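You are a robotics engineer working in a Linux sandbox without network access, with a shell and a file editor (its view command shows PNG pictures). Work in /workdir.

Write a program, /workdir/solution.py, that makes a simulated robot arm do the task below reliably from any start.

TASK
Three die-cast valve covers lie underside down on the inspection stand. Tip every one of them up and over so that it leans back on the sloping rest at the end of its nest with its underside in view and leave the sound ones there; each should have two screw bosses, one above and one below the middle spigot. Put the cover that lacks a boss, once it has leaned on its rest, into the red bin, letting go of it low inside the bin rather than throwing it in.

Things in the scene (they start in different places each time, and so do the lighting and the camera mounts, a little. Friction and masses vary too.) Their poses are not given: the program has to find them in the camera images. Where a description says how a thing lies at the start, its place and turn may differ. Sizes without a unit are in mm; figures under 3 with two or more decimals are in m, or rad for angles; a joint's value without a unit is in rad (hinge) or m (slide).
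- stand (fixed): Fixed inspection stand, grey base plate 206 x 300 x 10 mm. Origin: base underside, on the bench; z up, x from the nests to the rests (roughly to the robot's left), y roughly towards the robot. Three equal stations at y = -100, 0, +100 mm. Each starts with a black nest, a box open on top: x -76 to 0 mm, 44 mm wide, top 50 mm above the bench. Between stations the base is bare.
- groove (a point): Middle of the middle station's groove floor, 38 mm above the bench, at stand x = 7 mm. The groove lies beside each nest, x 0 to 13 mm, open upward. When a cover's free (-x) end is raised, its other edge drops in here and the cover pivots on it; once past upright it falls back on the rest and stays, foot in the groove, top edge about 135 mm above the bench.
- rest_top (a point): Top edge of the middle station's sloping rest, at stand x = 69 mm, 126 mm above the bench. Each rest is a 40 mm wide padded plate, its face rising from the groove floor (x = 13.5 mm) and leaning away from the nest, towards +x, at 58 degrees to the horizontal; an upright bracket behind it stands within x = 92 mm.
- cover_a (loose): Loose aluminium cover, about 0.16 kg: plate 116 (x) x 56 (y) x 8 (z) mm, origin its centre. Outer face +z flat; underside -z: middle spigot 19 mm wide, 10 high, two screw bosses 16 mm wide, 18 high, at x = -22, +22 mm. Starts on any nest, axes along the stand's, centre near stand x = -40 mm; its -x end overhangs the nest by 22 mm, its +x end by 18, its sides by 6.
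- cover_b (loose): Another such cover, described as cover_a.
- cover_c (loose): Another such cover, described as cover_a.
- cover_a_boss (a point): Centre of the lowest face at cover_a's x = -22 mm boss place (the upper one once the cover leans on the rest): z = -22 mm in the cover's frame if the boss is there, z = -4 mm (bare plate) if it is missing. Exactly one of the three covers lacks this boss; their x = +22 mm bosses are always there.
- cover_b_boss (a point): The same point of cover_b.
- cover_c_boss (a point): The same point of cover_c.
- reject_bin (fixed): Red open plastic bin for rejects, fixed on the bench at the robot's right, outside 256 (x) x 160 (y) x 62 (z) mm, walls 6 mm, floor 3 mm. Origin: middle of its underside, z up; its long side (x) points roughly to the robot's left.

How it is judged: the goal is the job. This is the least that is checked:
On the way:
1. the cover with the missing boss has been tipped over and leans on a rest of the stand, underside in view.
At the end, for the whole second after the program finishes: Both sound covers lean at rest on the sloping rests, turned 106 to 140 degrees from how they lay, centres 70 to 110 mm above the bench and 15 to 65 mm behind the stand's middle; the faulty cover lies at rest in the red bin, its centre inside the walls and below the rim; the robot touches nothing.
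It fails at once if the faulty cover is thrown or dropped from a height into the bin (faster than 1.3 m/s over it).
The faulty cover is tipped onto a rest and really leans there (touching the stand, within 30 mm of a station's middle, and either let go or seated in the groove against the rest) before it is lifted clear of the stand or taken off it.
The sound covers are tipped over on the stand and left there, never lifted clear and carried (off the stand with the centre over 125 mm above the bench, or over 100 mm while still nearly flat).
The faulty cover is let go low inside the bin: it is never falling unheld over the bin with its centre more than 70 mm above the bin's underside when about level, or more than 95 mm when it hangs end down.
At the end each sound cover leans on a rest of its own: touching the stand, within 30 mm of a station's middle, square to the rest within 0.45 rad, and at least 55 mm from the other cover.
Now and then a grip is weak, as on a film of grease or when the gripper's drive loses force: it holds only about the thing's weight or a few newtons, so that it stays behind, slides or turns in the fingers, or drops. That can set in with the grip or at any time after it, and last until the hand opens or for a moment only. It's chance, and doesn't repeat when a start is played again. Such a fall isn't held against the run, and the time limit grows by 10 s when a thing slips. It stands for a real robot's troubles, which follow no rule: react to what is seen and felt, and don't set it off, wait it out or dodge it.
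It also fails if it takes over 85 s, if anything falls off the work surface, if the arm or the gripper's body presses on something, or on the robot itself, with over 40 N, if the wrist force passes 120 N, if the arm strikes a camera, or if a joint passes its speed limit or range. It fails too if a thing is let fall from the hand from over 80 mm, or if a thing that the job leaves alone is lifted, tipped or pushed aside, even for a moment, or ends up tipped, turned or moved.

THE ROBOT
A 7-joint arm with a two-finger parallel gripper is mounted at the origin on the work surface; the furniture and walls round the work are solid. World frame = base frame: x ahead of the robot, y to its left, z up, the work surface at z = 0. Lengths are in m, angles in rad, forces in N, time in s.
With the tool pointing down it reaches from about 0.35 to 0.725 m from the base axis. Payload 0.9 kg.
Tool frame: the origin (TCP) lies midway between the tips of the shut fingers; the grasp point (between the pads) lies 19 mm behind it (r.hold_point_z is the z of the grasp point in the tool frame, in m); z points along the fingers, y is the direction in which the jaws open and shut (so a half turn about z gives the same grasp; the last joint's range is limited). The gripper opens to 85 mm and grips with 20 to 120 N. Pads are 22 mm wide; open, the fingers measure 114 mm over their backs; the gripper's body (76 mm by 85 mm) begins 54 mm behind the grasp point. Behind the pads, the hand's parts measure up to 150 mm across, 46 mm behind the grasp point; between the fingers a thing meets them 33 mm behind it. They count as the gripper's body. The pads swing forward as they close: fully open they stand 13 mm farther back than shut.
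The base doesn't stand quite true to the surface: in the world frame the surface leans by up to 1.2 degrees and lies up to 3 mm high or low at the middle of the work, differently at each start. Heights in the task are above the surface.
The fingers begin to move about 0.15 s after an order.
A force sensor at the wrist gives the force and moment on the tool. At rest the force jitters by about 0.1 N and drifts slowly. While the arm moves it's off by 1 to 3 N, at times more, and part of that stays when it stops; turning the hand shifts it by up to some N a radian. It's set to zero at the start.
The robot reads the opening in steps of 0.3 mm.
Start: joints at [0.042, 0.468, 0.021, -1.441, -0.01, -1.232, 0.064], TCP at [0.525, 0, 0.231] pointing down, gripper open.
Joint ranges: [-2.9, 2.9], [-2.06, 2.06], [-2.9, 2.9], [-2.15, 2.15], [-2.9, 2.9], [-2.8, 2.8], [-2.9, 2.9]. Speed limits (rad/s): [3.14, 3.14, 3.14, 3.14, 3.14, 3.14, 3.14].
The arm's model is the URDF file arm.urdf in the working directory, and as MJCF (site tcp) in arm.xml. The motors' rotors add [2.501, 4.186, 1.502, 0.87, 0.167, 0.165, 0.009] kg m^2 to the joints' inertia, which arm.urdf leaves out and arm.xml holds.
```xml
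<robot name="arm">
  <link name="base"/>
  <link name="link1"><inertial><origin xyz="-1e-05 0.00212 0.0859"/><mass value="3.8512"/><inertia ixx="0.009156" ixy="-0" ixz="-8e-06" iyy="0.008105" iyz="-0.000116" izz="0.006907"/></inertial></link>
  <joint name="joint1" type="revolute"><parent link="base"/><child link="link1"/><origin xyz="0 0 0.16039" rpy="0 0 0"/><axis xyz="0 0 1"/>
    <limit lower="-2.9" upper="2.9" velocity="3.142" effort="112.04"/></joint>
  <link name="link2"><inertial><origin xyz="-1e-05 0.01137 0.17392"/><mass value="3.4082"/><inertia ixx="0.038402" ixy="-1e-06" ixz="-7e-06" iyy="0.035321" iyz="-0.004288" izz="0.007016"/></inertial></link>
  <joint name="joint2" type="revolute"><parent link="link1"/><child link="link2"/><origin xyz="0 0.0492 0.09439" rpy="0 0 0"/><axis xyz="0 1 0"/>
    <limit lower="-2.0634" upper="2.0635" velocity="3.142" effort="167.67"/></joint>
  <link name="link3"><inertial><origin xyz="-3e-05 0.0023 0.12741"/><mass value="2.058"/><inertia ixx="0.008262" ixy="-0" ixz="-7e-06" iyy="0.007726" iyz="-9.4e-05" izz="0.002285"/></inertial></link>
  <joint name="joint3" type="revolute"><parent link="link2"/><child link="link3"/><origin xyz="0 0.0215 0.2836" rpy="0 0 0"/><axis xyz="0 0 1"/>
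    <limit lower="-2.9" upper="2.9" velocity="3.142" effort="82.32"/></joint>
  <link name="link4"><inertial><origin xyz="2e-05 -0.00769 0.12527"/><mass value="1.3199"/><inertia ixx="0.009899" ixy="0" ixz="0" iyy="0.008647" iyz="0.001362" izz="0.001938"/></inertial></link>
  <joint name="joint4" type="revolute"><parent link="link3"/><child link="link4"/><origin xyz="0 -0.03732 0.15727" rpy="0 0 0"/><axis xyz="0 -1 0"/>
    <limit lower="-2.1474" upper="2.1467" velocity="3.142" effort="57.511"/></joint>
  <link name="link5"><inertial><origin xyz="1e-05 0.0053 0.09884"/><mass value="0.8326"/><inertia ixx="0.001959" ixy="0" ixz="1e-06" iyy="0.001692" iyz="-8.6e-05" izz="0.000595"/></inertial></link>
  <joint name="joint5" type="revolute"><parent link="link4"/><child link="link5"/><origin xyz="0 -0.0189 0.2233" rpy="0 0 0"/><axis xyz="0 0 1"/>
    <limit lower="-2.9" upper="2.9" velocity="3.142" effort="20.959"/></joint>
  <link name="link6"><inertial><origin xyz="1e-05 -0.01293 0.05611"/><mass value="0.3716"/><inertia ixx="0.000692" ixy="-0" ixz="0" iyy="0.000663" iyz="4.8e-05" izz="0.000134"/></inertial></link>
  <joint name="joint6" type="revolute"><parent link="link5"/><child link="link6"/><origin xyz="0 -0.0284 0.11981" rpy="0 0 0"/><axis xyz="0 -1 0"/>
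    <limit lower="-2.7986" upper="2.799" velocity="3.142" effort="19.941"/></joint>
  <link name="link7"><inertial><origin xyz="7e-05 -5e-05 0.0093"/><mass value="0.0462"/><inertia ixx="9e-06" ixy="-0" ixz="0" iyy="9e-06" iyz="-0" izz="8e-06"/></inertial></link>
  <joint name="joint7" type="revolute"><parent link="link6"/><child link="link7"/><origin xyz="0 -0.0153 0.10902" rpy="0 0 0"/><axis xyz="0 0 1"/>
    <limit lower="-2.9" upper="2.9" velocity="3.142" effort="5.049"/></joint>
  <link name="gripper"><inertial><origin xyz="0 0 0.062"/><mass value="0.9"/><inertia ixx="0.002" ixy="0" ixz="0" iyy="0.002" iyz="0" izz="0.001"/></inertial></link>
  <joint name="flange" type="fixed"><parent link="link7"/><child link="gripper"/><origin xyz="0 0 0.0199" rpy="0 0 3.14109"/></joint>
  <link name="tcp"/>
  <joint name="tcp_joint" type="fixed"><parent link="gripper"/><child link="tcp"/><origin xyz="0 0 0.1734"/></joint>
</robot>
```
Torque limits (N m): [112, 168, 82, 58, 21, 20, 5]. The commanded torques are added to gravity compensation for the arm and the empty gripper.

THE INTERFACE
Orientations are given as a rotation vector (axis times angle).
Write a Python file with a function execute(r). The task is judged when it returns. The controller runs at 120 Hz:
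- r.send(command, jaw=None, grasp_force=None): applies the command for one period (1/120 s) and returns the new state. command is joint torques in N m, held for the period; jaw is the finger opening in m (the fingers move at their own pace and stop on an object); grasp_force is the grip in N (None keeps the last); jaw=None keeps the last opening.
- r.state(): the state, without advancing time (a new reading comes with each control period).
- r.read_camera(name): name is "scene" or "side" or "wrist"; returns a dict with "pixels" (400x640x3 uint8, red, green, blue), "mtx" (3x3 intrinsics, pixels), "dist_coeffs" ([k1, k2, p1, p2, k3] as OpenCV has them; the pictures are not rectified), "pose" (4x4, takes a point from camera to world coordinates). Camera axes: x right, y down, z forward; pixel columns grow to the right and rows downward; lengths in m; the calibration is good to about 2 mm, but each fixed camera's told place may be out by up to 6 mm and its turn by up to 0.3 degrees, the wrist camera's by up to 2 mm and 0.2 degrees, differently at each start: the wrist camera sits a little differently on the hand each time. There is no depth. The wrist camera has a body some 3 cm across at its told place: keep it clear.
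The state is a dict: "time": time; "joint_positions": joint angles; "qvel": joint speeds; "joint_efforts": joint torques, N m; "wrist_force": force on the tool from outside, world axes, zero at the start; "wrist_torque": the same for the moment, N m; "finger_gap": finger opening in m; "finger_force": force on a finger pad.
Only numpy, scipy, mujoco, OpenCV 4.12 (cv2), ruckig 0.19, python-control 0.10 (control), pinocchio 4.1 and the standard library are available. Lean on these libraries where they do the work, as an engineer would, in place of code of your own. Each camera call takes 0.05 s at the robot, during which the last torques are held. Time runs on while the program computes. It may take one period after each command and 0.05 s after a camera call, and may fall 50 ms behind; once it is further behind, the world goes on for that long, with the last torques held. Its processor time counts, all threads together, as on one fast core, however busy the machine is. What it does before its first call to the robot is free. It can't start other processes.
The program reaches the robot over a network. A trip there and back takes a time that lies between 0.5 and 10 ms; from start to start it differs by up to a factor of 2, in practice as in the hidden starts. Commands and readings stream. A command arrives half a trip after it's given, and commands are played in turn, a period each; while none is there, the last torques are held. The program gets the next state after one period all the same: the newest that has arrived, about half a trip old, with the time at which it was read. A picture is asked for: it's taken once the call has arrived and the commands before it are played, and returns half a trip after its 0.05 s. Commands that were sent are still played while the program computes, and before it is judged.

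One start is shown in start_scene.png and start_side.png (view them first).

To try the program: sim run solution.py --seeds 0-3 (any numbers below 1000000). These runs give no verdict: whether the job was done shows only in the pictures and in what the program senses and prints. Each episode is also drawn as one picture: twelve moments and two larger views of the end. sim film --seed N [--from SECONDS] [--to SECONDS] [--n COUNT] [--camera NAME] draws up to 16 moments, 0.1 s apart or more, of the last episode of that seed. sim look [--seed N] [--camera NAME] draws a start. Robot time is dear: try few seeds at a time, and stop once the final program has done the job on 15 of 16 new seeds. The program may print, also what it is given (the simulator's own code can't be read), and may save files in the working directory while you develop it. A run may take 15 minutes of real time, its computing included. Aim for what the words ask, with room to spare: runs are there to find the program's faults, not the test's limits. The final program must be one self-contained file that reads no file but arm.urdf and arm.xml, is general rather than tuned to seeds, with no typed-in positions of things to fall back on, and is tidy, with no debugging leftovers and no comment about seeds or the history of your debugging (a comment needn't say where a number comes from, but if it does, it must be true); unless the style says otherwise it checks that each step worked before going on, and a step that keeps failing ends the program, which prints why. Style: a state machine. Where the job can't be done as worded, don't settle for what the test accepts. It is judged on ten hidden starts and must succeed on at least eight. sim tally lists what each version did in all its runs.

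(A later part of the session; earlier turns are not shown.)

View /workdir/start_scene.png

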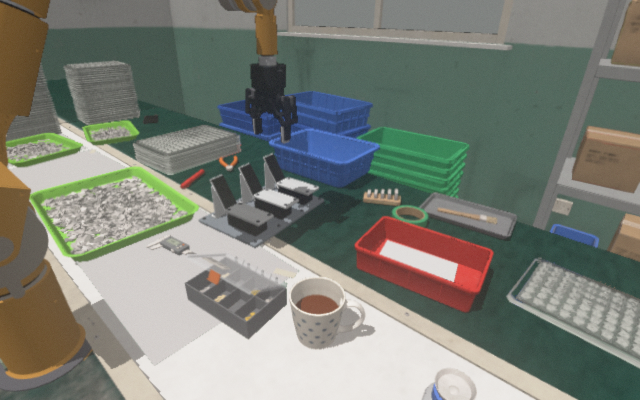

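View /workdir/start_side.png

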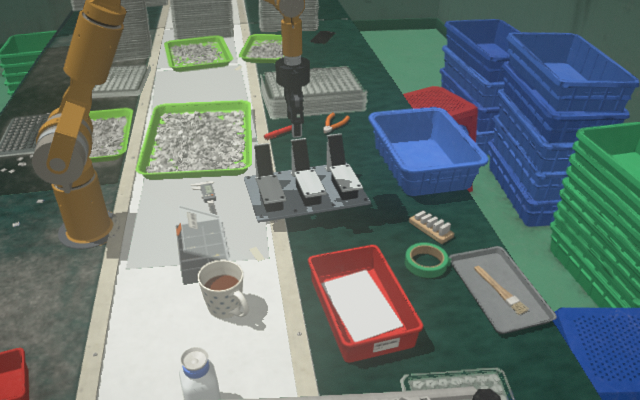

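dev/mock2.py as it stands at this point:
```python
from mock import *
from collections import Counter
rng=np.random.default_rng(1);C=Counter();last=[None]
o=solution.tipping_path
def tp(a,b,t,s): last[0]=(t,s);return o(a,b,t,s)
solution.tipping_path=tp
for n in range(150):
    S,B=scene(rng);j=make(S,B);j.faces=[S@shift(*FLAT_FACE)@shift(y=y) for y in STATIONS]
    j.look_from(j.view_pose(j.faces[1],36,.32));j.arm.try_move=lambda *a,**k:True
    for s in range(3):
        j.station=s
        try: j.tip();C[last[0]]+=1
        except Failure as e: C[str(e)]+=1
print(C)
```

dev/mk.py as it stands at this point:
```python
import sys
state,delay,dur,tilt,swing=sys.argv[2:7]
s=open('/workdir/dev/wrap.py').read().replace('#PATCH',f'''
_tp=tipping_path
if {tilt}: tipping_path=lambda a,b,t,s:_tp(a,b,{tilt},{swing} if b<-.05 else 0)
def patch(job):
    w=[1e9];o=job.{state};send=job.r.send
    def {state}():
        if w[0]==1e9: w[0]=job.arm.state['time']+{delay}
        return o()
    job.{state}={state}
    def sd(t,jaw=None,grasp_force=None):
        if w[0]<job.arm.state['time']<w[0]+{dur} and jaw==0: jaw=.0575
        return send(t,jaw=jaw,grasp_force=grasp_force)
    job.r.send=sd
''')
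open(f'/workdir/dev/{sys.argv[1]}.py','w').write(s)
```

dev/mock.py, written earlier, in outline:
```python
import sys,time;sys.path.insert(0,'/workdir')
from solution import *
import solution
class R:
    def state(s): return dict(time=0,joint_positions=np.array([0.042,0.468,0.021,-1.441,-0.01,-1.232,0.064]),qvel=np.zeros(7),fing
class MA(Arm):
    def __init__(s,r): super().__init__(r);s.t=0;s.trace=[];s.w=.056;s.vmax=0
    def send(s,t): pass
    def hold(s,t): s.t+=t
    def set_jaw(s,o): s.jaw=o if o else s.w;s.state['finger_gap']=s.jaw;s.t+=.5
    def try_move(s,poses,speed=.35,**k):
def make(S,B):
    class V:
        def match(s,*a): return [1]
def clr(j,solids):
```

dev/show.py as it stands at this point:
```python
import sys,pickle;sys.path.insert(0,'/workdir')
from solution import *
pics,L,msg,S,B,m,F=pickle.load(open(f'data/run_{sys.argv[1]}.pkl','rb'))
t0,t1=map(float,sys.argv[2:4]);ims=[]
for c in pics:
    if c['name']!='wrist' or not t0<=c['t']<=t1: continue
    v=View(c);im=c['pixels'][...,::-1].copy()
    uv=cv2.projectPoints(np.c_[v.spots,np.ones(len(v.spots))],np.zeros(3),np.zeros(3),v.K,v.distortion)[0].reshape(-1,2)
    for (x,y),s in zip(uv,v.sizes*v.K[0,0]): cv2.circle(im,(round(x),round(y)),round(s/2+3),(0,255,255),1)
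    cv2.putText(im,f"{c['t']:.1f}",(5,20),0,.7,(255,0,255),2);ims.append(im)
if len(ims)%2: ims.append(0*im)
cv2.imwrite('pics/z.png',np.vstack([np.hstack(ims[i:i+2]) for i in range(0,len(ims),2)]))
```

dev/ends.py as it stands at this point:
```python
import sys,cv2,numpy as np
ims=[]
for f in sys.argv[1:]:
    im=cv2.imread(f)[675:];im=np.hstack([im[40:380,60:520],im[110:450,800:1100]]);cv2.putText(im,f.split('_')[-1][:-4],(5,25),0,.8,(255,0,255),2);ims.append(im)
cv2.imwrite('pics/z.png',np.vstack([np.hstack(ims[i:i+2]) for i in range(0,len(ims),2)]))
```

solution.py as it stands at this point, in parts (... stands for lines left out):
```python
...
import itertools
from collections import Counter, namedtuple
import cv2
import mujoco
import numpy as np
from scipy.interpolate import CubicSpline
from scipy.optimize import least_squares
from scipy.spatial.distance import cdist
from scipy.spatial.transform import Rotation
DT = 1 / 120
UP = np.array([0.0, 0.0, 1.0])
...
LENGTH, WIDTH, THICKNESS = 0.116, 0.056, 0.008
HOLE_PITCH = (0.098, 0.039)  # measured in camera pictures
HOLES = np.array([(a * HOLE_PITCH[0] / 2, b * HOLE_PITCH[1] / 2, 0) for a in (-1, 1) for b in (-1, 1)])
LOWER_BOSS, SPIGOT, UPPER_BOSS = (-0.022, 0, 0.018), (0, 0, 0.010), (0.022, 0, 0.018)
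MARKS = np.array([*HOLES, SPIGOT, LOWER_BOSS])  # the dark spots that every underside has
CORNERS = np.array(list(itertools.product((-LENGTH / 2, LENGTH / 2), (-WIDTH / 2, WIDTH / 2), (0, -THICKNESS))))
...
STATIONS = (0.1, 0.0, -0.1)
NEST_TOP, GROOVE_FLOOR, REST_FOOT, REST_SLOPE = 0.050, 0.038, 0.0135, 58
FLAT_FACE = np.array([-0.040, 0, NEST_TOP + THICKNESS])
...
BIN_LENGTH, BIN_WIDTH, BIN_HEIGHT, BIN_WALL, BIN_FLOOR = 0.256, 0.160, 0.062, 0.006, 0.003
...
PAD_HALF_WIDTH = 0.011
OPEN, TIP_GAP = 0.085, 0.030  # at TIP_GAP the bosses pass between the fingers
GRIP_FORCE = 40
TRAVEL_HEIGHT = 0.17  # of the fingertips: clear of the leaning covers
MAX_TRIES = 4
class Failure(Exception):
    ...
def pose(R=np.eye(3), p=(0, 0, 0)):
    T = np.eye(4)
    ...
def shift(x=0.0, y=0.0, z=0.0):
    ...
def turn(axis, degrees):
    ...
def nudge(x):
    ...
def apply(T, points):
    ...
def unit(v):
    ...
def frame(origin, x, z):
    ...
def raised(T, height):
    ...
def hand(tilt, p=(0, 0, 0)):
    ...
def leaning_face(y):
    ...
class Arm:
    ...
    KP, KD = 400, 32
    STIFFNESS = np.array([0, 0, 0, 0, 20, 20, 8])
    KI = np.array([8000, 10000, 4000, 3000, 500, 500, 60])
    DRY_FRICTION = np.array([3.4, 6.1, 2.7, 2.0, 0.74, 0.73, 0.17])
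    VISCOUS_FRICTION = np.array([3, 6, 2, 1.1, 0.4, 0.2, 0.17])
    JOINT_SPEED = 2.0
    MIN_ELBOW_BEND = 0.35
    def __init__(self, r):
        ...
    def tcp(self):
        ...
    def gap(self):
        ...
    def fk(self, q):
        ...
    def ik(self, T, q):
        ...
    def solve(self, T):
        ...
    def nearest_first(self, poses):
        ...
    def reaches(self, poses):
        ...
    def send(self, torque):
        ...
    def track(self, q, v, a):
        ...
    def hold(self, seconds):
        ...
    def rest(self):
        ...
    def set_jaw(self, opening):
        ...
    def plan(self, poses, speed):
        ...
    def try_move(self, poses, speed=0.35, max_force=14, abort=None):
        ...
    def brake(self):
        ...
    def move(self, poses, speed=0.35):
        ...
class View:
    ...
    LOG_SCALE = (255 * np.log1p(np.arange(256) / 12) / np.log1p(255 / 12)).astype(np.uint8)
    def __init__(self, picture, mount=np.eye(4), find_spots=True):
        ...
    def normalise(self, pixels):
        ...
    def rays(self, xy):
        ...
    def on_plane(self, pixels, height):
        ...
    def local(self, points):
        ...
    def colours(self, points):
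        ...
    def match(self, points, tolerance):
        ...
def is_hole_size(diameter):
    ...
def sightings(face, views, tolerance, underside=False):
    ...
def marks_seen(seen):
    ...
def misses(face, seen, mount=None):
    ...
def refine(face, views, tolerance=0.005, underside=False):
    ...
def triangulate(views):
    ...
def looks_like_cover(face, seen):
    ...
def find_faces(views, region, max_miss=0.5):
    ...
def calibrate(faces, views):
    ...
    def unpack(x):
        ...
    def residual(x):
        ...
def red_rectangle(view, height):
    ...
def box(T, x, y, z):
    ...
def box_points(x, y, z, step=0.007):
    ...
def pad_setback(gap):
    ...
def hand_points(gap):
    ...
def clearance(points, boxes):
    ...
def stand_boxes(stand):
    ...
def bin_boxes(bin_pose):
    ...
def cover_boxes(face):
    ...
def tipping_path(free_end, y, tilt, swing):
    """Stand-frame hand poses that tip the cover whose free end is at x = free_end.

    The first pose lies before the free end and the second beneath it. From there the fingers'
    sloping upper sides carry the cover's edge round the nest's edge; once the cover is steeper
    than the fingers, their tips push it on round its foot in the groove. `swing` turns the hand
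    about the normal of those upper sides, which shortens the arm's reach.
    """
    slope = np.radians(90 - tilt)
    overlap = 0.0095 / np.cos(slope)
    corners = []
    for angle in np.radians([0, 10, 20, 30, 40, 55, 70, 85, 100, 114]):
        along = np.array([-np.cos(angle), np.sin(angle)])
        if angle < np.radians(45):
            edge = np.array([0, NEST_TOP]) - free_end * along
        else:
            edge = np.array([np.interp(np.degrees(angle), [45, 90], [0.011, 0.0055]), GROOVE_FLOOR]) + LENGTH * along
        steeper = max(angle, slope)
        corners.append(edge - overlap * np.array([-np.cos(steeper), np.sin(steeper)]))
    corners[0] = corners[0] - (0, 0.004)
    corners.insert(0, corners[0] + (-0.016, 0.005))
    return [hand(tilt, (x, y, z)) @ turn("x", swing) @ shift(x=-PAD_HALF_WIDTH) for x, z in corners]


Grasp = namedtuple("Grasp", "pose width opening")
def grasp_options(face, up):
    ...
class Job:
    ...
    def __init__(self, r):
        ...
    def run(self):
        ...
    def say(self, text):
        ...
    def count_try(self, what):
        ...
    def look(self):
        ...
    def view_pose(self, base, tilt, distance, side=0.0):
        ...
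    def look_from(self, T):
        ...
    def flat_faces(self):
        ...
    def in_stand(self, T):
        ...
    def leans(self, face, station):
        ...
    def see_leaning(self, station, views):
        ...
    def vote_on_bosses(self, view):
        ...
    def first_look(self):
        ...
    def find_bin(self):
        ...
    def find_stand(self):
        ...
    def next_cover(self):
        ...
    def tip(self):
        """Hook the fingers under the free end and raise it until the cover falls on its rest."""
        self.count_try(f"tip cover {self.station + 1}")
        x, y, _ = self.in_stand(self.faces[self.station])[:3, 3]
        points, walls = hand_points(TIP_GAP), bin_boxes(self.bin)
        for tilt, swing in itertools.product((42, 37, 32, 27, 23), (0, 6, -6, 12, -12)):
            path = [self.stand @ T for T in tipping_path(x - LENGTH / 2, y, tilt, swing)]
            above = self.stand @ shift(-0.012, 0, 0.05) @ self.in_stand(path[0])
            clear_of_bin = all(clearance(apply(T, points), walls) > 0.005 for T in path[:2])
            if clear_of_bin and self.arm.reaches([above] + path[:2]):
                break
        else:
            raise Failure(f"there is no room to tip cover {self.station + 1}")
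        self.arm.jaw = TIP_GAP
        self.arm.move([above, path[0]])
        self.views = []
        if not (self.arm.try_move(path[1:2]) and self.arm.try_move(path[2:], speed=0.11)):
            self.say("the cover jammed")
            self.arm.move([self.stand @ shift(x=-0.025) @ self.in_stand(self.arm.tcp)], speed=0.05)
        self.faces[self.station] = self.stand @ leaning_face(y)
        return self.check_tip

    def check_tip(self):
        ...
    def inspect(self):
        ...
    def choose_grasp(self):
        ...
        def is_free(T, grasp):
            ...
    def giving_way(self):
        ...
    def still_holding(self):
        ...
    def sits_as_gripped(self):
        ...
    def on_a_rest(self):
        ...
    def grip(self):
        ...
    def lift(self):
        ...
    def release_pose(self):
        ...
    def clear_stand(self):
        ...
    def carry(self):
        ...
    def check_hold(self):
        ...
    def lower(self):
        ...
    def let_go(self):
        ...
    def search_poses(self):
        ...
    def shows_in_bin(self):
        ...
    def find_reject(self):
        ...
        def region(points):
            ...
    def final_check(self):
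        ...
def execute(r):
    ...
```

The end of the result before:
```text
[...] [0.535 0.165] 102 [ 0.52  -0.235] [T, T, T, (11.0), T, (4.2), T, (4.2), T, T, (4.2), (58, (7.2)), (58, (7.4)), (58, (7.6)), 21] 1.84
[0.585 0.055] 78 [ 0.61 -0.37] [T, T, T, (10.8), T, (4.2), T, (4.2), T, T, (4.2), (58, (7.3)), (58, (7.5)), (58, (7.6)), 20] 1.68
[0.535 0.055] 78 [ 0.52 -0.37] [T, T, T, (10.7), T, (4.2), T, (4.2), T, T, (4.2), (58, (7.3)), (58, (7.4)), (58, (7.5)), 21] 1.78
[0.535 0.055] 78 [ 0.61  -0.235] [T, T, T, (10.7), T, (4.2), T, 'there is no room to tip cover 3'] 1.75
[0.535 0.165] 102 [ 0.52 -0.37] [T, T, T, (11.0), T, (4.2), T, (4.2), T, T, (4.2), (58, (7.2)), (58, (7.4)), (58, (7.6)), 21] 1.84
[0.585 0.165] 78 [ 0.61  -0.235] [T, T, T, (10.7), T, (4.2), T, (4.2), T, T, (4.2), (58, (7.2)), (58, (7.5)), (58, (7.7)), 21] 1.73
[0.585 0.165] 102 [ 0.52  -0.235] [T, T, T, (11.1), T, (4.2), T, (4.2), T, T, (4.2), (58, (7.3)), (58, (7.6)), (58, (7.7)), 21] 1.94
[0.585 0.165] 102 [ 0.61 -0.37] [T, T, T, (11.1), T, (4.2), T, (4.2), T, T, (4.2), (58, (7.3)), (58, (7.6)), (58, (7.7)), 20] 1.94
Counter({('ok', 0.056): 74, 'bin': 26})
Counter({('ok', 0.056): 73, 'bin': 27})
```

```bash
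cd /workdir; sed -i 's/u(.535,.585),u(.055,.165))@turn(.z.,u(78,102))/u(.54,.59),u(.03,.165))@turn("z",u(79,101))/' dev/mock.py; sed -i 's/range(150)/range(500)/' dev/mock2.py; OMP_NUM_THREADS=1 OPENBLAS_NUM_THREADS=1 python3 dev/mock2.py &
python3 dev/mk.py tb clear_stand 0.1 0.06 0 0; python3 dev/mk.py tc clear_stand 0.3 0.045 0 0; python3 dev/mk.py td carry 0.45 0.25 0 0
sim run dev/tb.py --seeds 16; sim run dev/tc.py --seeds 17; sim run dev/td.py --seeds 18; wait
```

```text
Counter({(42, 0): 1359, (37, 0): 39, (27, 0): 18, (42, -6): 17, (32, 6): 11, (32, 0): 9, (42, -12): 8, 'there is no room to tip cover 2': 6, 'there is no room to tip cover 3': 6, (32, -6): 6, 'there is no room to tip cover 1': 5, (23, 0): 3, (42, 6): 3, (32, -12): 2, (27, 6): 2, (42, 12): 2, (23, 6): 1, (23, -6): 1, (32, 12): 1, (37, -6): 1})
seed 16: ran (33.74 s, 0.14 s of it while the program computed)
  peaks (forces smoothed over 0.04 s; joint_speed as a share of its limit): {'wrist_N': 6.19, 'joint_speed': 0.55}
  printed:
    2.5 find_stand | 4.7 tip | 9.1 tip | 13.4 tip | 17.7 inspect | 18.6 cover 3 lacks a boss | 18.6 grip | 20.9 lift | 21.6 clear_stand | 22.9 check_hold | 22.9 the cover has shifted or caught on something: carrying it higher | 22.9 carry | 25.3 lower | 27.3 let_go | 28.3 find_reject | 30.8 final_check | 32.3 done: the sound covers lean on their rests and the faulty one is in the bin
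    563_85 yaw 86.6 bin [-0.428  0.017  0.   ] [[True, True, True, True], [True, True, True], [False, False]]
    reject [ 0.554  0.004  0.833 -0.833 -0.006  0.554  0.037 -0.098  0.091] lean [array([-3.596, -1.203,  2.22 ]), array([-2.56 ,  1.811,  1.713])]
seed 16 drawn, picture: /workdir/pics/film_40_16.png
1 run
seed 17: ran (34.2 s, 0.14 s of it while the program computed)
  peaks (forces smoothed over 0.04 s; joint_speed as a share of its limit): {'wrist_N': 8.78, 'joint_speed': 0.57}
  printed:
    2.5 find_stand | 4.7 tip | 9.1 tip | 13.4 tip | 17.7 inspect | 18.6 cover 1 lacks a boss | 18.6 grip | 20.9 lift | 21.6 clear_stand | 23.3 check_hold | 23.3 the cover has shifted or caught on something: carrying it higher | 23.3 carry | 25.8 lower | 27.8 let_go | 28.8 find_reject | 31.3 final_check | 32.7 done: the sound covers lean on their rests and the faulty one is in the bin
    574_50 yaw 87.2 bin [-0.405 -0.031 -0.   ] [[False, False, False, False], [True, True, True], [True, True]]
    reject [ 0.549 -0.     0.836 -0.836 -0.001  0.549  0.036  0.1    0.091] lean [array([-1.038, -3.083,  0.068]), array([-1.652,  2.855,  0.373])]
seed 17 drawn, picture: /workdir/pics/film_41_17.png
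1 run
seed 18: ran (44.03 s, 0.22 s of it while the program computed)
  peaks (forces smoothed over 0.04 s; joint_speed as a share of its limit): {'wrist_N': 12.89, 'joint_speed': 0.5}
  printed:
    2.5 find_stand | 4.7 tip | 9.2 tip | 13.5 tip | 17.8 inspect | 18.7 cover 1 lacks a boss | 18.7 grip | 21.0 lift | 21.6 clear_stand | 23.9 carry | 25.0 check_hold | 25.3 the cover slipped out | 25.3 let_go | 26.7 find_reject | 29.3 grip | 31.8 lift | 32.5 clear_stand | 33.3 carry | 34.9 lower | 36.0 let_go | 37.1 find_reject | 39.7 final_check | 42.6 done: the sound covers lean on their rests and the faulty one is in the bin
    556_124 yaw 81.7 bin [-0.474 -0.076 -0.   ] [[False, False, False, False], [True, True, True], [True, True]]
    reject [-0.995 -0.036 -0.09  -0.09  -0.     0.996 -0.156  0.052  0.013] lean [array([-2.266, -2.554,  1.472]), array([-1.436,  1.802,  0.535])]
seed 18 drawn, picture: /workdir/pics/film_42_18.png
1 run
```

```bash
cd /workdir; cat > dev/mock3.py <<'E'
from mock import *
rng=np.random.default_rng(1);pts=hand_points(.03)
for n in range(500):
    S,B=scene(rng);j=make(S,B);walls=bin_boxes(B)
    for y in STATIONS:
        gap=clearance(apply(S,[(-.098,y+d,.05) for d in(-.028,0,.028)]),walls)
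        if gap>.075: continue
        res={}
        for t in (42,32,27,23,18):
          for sw in (0,6,-6,12,-12):
            path=[S@T for T in tipping_path(-.098,y,t,sw)]
            if j.arm.reaches(path[:2]): res[t]=max(res.get(t,-99),round(min(clearance(apply(T,pts),walls) for T in path[:2])*1e3))
        if max(res.values(),default=-99)<=5: print(n,y,'gap',round(gap*1e3),res,'base gap',round(1e3*clearance(apply(S,box_points((-.103,.103),(-.15,.15),(0,.01))),walls)))
E
python3 dev/mock3.py; sim film --seed 16 --from 22 --to 30 --n 12 --camera scene;  cp pics/$(ls -t pics|head -1) pics/a.png; python3 dev/show.py 563_85 21 32
```

View /workdir/pics/z.png

```text
53 0.0 gap 42 {42: -3, 32: -2, 27: -1, 23: -1, 18: -2} base gap 33
53 -0.1 gap 52 {42: -2, 32: 1, 27: 2, 23: 3, 18: 5} base gap 33
169 0.1 gap 46 {42: -1, 32: 3, 27: 4, 23: 3, 18: 1} base gap 41
169 0.0 gap 47 {42: -3, 32: -2, 27: -1, 23: 1, 18: 1} base gap 41
169 -0.1 gap 47 {42: -2, 32: -1, 27: 0, 23: 1, 18: 2} base gap 41
288 0.0 gap 48 {42: -2, 32: 0, 27: 0, 23: 1, 18: 2} base gap 38
288 -0.1 gap 43 {42: -2, 32: 2, 27: 2, 23: 2, 18: 1} base gap 38
326 -0.1 gap 51 {42: -2, 32: 1, 27: 2, 23: 3, 18: 4} base gap 41
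347 0.1 gap 35 {42: -2, 32: 1, 27: 1, 23: 2, 18: -1} base gap 30
347 0.0 gap 53 {42: -2, 32: 1, 27: 4, 23: 4, 18: 5} base gap 30
350 -0.1 gap 37 {42: -2, 32: 2, 27: 2, 23: 2, 18: 1} base gap 34
407 0.0 gap 45 {42: -2, 32: -2, 27: 0, 23: 1, 18: 0} base gap 34
461 0.1 gap 41 {42: -3, 32: -2, 27: -1, 23: -1, 18: -2} base gap 32
498 0.1 gap 51 {42: -1, 32: 2, 27: 2, 23: 3, 18: 4} base gap 43
498 0.0 gap 50 {42: -2, 32: 0, 27: 1, 23: 2, 18: 4} base gap 43
498 -0.1 gap 48 {42: -2, 32: -1, 27: 1, 23: 2, 18: 4} base gap 43
picture: /workdir/pics/part_5_16.png
```

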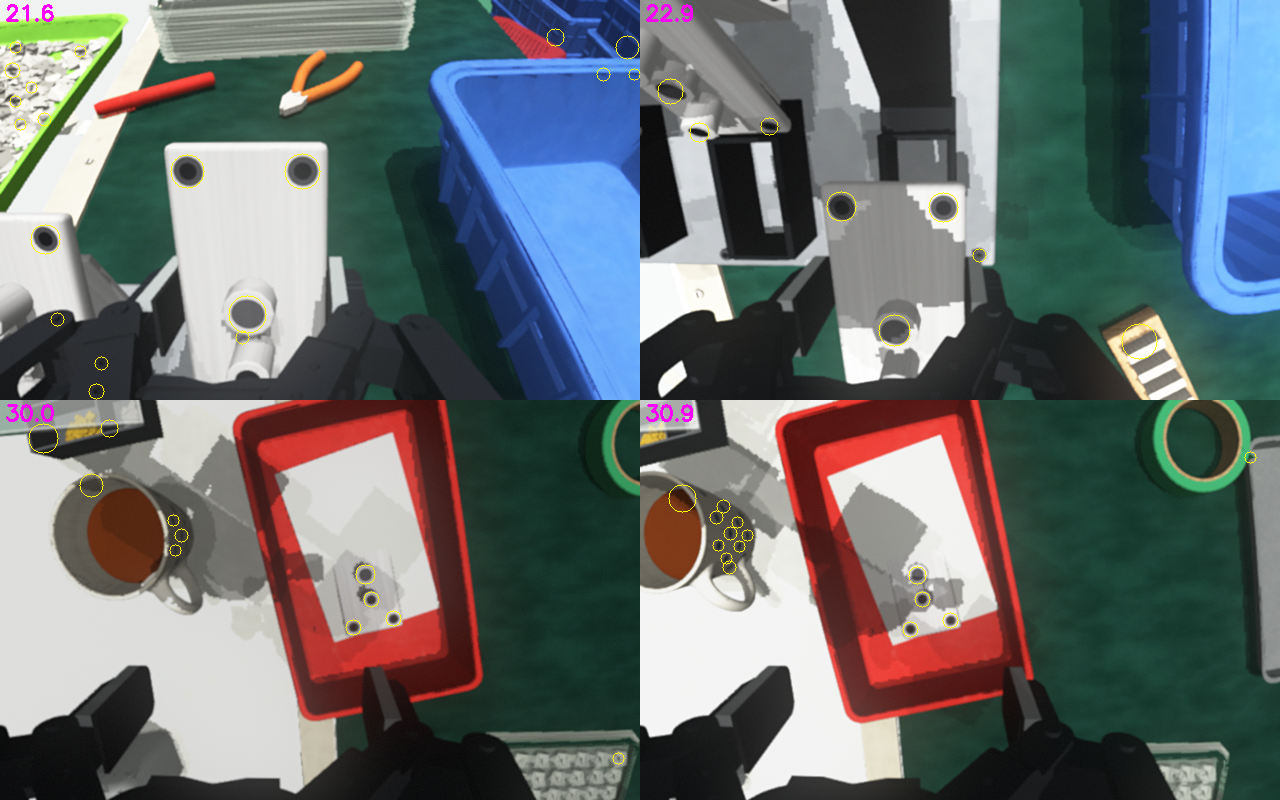

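```bash
cd /workdir; python3 - <<'E'
s=open('solution.py').read()
def rep(a,b):
    global s
    assert s.count(a)==1,a
    s=s.replace(a,b)
rep("corners.insert(0, corners[0] + (-0.016, 0.005))","corners.insert(0, np.array([free_end - 0.0055, NEST_TOP - 0.004]))")
rep("walls) > 0.005 for","walls) > 0.003 for")
open('solution.py','w').write(s)
E
export OMP_NUM_THREADS=1 OPENBLAS_NUM_THREADS=1; python3 dev/mock2.py & python3 dev/mock.py; wait; python3 -m pyflakes solution.py 2>&1 | head; python3 dev/mk.py ta lift 99 0 23 0; sim run dev/ta.py --seeds 19
```

```text
[0.59  0.165] 101 [ 0.52 -0.37] [T, T, T, (11.1), T, (4.2), T, (4.2), T, T, (4.2), (58, (7.3)), (58, (7.6)), (58, (7.7)), 21] 1.94
[0.54 0.03] 79 [ 0.61  -0.235] [T, T, T, (10.6), T, (2.3), T, 'there is no room to tip cover 3'] 1.9
[0.59  0.165] 101 [ 0.61  -0.235] [T, T, T, (11.1), T, (4.2), T, (4.2), T, T, (4.2), (58, (7.3)), (58, (7.6)), (58, (7.7)), 21] 1.94
[0.59  0.165] 79 [ 0.61  -0.235] [T, T, T, (10.7), T, (4.2), T, (4.2), T, T, (4.2), (58, (7.3)), (58, (7.5)), (58, (7.7)), 21] 1.9
[0.54  0.165] 101 [ 0.52  -0.235] [T, T, T, (11.0), T, (4.2), T, (4.2), T, T, (4.2), (58, (7.2)), (58, (7.5)), (58, (7.6)), 21] 1.83
[0.59 0.03] 79 [ 0.61 -0.37] [T, T, T, (10.9), T, (4.2), T, (4.2), T, T, (4.2), (58, (7.2)), (58, (7.4)), (58, (7.6)), 20] 1.74
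[0.54 0.03] 79 [ 0.52 -0.37] [T, T, T, (10.6), T, (4.2), T, (4.2), T, T, (4.2), (58, (7.3)), (58, (7.4)), (58, (7.6)), 21] 1.84
[0.54 0.03] 79 [ 0.61  -0.235] [T, T, T, (10.6), T, (2.3), T, 'there is no room to tip cover 3'] 1.9
[0.54  0.165] 101 [ 0.52 -0.37] [T, T, T, (11.0), T, (4.2), T, (4.2), T, T, (4.2), (58, (7.2)), (58, (7.5)), (58, (7.6)), 21] 1.83
[0.59  0.165] 79 [ 0.61  -0.235] [T, T, T, (10.7), T, (4.2), T, (4.2), T, T, (4.2), (58, (7.3)), (58, (7.5)), (58, (7.7)), 21] 1.71
[0.59  0.165] 101 [ 0.52  -0.235] [T, T, T, (11.1), T, (4.2), T, (4.2), T, T, (4.2), (58, (7.3)), (58, (7.6)), (58, (7.7)), 21] 1.94
[0.59  0.165] 101 [ 0.61 -0.37] [T, T, T, (11.1), T, (4.2), T, (4.2), T, T, (4.2), (58, (7.3)), (58, (7.6)), (58, (7.7)), 20] 1.94
Counter({(42, 0): 1402, (32, 0): 46, (42, -6): 21, (37, 0): 9, (37, 6): 4, (37, 12): 4, (37, -12): 4, (37, -6): 2, (42, 6): 2, (27, 6): 1, (42, -12): 1, (42, 12): 1, (27, -6): 1, (27, 0): 1, (23, 0): 1})
seed 19: ran (33.29 s, 0.12 s of it while the program computed)
  peaks (forces smoothed over 0.04 s; joint_speed as a share of its limit): {'wrist_N': 12.03, 'joint_speed': 0.53}
  printed:
    2.5 find_stand | 4.7 tip | 9.2 tip | 13.7 tip | 18.0 inspect | 19.0 cover 3 lacks a boss | 19.0 grip | 21.3 lift | 21.9 clear_stand | 23.4 carry | 25.3 lower | 26.5 let_go | 27.5 find_reject | 30.0 final_check | 31.8 done: the sound covers lean on their rests and the faulty one is in the bin
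    556_150 yaw 81.5 bin [-0.475 -0.053 -0.   ] [[True, True, True, True], [True, True, True], [False, False]]
    reject [ 0.537 -0.001  0.843 -0.843  0.     0.537  0.037 -0.1    0.091] lean [array([-1.253,  0.986,  0.509]), array([-1.288,  1.658,  0.831])]
seed 19 drawn, picture: /workdir/pics/film_43_19.png
1 run
```

```bash
cd /workdir; cat > dev/sum.sh <<'E'
grep -v "first_look\|find_bin\|find_stand\|next_cover\|check_tip\|drawn\|printed\|s  tip\|s  lift\|s  let_go" $1 | sed 's/peaks (forces.*limit)://; s/: the sound covers lean.*//' | tr -s ' ' | tr '\n' '|' | sed 's/|seed/\nseed/g'; echo
E
sim run solution.py --seeds 200-207 > /tmp/r2; sh dev/sum.sh /tmp/r2; python3 dev/ends.py $(grep drawn /tmp/r2 | sed 's/.*picture: //')
```

View /workdir/pics/z.png

```text
seed 200: ran (33.37 s, 0.05 s of it while the program computed)| {'wrist_N': 9.51, 'joint_speed': 0.48}| 17.6 s inspect| 18.5 s cover 1 lacks a boss| 18.5 s grip| 21.5 s clear_stand| 23.6 s carry| 25.5 s lower| 27.7 s find_reject| 30.2 s final_check| 31.9 s done
seed 201: ran (32.42 s)| {'wrist_N': 6.22, 'joint_speed': 0.58}| 17.7 s inspect| 18.6 s cover 3 lacks a boss| 18.6 s grip| 21.6 s clear_stand| 22.8 s carry| 24.6 s lower| 26.9 s find_reject| 29.4 s final_check| 31.0 s done
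seed 202: ran (32.24 s, 0.1 s of it while the program computed)| {'wrist_N': 8.15, 'joint_speed': 0.57}| 17.8 s inspect| 18.7 s cover 1 lacks a boss| 18.7 s grip| 21.6 s clear_stand| 23.2 s carry| 24.7 s lower| 27.0 s find_reject| 29.5 s final_check| 30.8 s done
seed 203: ran (32.38 s)| {'wrist_N': 8.25, 'joint_speed': 0.55}| 17.5 s inspect| 18.5 s cover 1 lacks a boss| 18.5 s grip| 21.4 s clear_stand| 23.3 s carry| 24.9 s lower| 27.2 s find_reject| 29.6 s final_check| 30.9 s done
seed 204: ran (32.58 s)| {'wrist_N': 6.73, 'joint_speed': 0.53}| 17.6 s inspect| 18.6 s cover 3 lacks a boss| 18.6 s grip| 21.5 s clear_stand| 22.9 s carry| 24.7 s lower| 27.0 s find_reject| 29.5 s final_check| 31.1 s done
seed 205: ran (31.54 s)| {'wrist_N': 6.09, 'joint_speed': 0.56}| 17.5 s inspect| 18.4 s cover 3 lacks a boss| 18.4 s grip| 21.3 s clear_stand| 22.6 s carry| 24.1 s lower| 26.4 s find_reject| 28.9 s final_check| 30.1 s done
seed 206: ran (32.02 s)| {'wrist_N': 7.45, 'joint_speed': 0.55}| 17.6 s inspect| 18.5 s cover 2 lacks a boss| 18.5 s grip| 21.4 s clear_stand| 22.8 s carry| 24.5 s lower| 26.7 s find_reject| 29.2 s final_check| 30.6 s done
seed 207: ran (31.98 s)| {'wrist_N': 6.38, 'joint_speed': 0.57}| 17.5 s inspect| 18.5 s cover 3 lacks a boss| 18.5 s grip| 21.4 s clear_stand| 22.6 s carry| 24.3 s lower| 26.6 s find_reject| 29.1 s final_check| 30.5 s done|8 run|
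```

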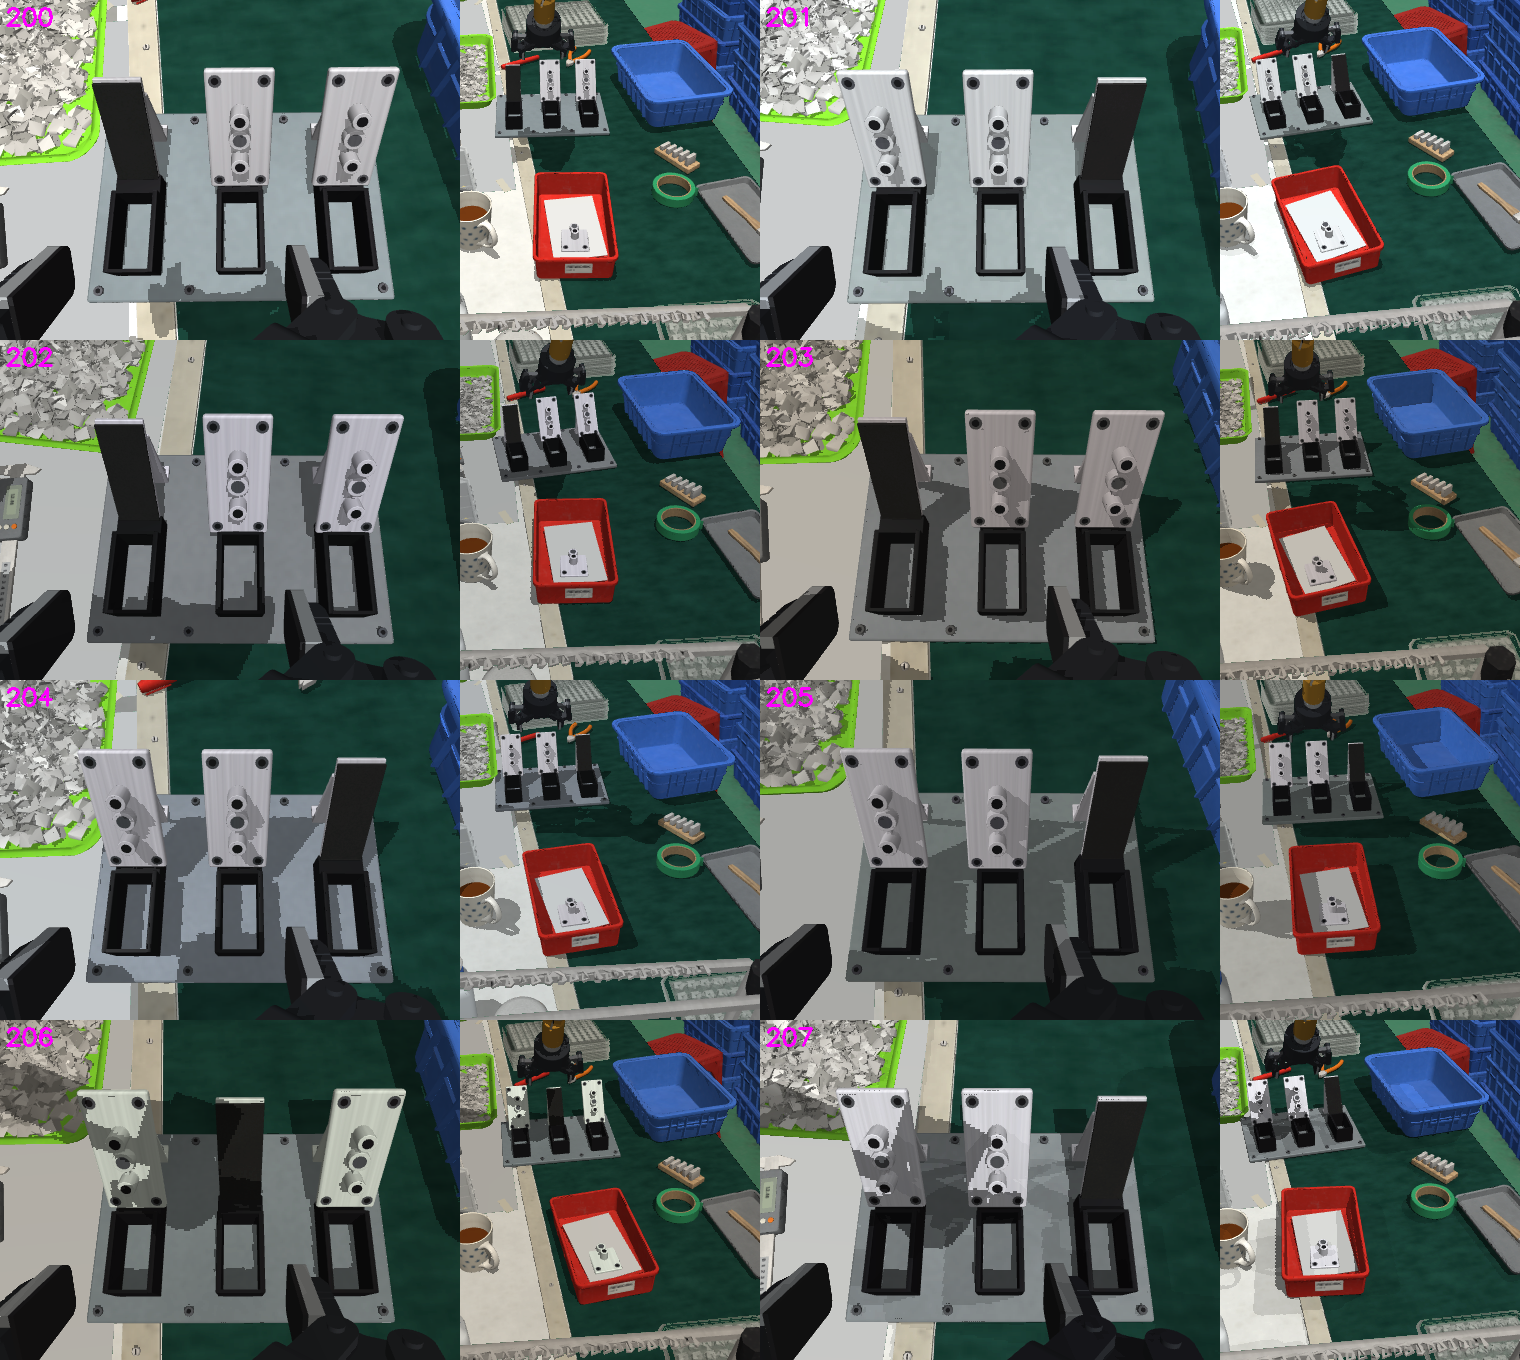

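```bash
cd /workdir; sim run solution.py --seeds 208-215 > /tmp/r3; sh dev/sum.sh /tmp/r3; python3 dev/ends.py $(grep drawn /tmp/r3 | sed 's/.*picture: //'); sim tally
```

View /workdir/pics/z.png

```text
seed 208: ran (32.9 s, 0.08 s of it while the program computed)| {'wrist_N': 7.7, 'joint_speed': 0.57}| 17.7 s inspect| 18.7 s cover 2 lacks a boss| 18.7 s grip| 21.5 s clear_stand| 22.9 s carry| 24.7 s lower| 27.0 s find_reject| 29.5 s final_check| 31.4 s done
seed 209: ran (33.02 s)| {'wrist_N': 7.96, 'joint_speed': 0.51}| 17.6 s inspect| 18.6 s cover 2 lacks a boss| 18.6 s grip| 21.4 s clear_stand| 23.1 s carry| 24.9 s lower| 27.2 s find_reject| 29.7 s final_check| 31.6 s done
seed 210: ran (31.9 s, 0.06 s of it while the program computed)| {'wrist_N': 7.12, 'joint_speed': 0.57}| 17.5 s inspect| 18.5 s cover 2 lacks a boss| 18.5 s grip| 21.3 s clear_stand| 22.7 s carry| 24.4 s lower| 26.6 s find_reject| 29.1 s final_check| 30.4 s done
seed 211: ran (31.92 s)| {'wrist_N': 6.57, 'joint_speed': 0.58}| 17.7 s inspect| 18.6 s cover 3 lacks a boss| 18.6 s grip| 21.6 s clear_stand| 22.7 s carry| 24.3 s lower| 26.6 s find_reject| 29.0 s final_check| 30.5 s done
seed 212: ran (10.67 s, 0.43 s of it while the program computed)| {'wrist_N': 1.66, 'joint_speed': 0.56}| 9.1 s stopped: 4 covers were found instead of 3
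seed 213: ran (32.67 s)| {'wrist_N': 7.85, 'joint_speed': 0.52}| 17.6 s inspect| 18.5 s cover 1 lacks a boss| 18.5 s grip| 21.4 s clear_stand| 23.4 s carry| 25.1 s lower| 27.4 s find_reject| 29.9 s final_check| 31.2 s done
seed 214: ran (32.01 s)| {'wrist_N': 6.6, 'joint_speed': 0.6}| 17.8 s inspect| 18.7 s cover 3 lacks a boss| 18.7 s grip| 21.7 s clear_stand| 22.8 s carry| 24.4 s lower| 26.6 s find_reject| 29.1 s final_check| 30.6 s done
seed 215: ran (31.52 s)| {'wrist_N': 7.3, 'joint_speed': 0.59}| 17.8 s inspect| 18.7 s cover 2 lacks a boss| 18.7 s grip| 21.6 s clear_stand| 22.7 s carry| 24.1 s lower| 26.3 s find_reject| 28.8 s final_check| 30.1 s done|8 run|
versions 1-10: 25 runs
version 11, dev/tc.py: 1 runs, on seeds 14; peak wrist force 11 N, highest fall 44 mm, largest shift of a thing to be left alone 0 mm
version 12, dev/td.py: 1 runs, on seeds 15; peak wrist force 9 N, highest fall 4 mm, largest shift of a thing to be left alone 0 mm
version 13, dev/te.py: 1 runs, on seeds 2; peak wrist force 7 N, highest fall 43 mm, largest shift of a thing to be left alone 0 mm
version 14, solution.py: 8 runs, on seeds 100-107; peak wrist force 10 N, highest fall 9 mm, largest shift of a thing to be left alone 0 mm
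version 15, dev/ta.py: 1 runs, on seeds 106; peak wrist force 6 N, highest fall 5 mm, largest shift of a thing to be left alone 0 mm
version 16, dev/tb.py: 1 runs, on seeds 16; peak wrist force 16 N, highest fall 8 mm, largest shift of a thing to be left alone 0 mm
version 17, dev/tc.py: 1 runs, on seeds 14; peak wrist force 8 N, highest fall 51 mm, largest shift of a thing to be left alone 0 mm
version 18, dev/tb.py: 1 runs, on seeds 16; peak wrist force 6 N, highest fall 7 mm, largest shift of a thing to be left alone 0 mm
version 19, dev/tc.py: 1 runs, on seeds 17; peak wrist force 9 N, highest fall 3 mm, largest shift of a thing to be left alone 0 mm
version 20, dev/td.py: 1 runs, on seeds 18; peak wrist force 13 N, highest fall 72 mm, largest shift of a thing to be left alone 0 mm
version 21, dev/ta.py: 1 runs, on seeds 19; peak wrist force 12 N, highest fall 10 mm, largest shift of a thing to be left alone 0 mm
version 22, solution.py as it stands: 16 runs, on seeds 200-215; peak wrist force 10 N, highest fall 9 mm, largest shift of a thing to be left alone 0 mm
```

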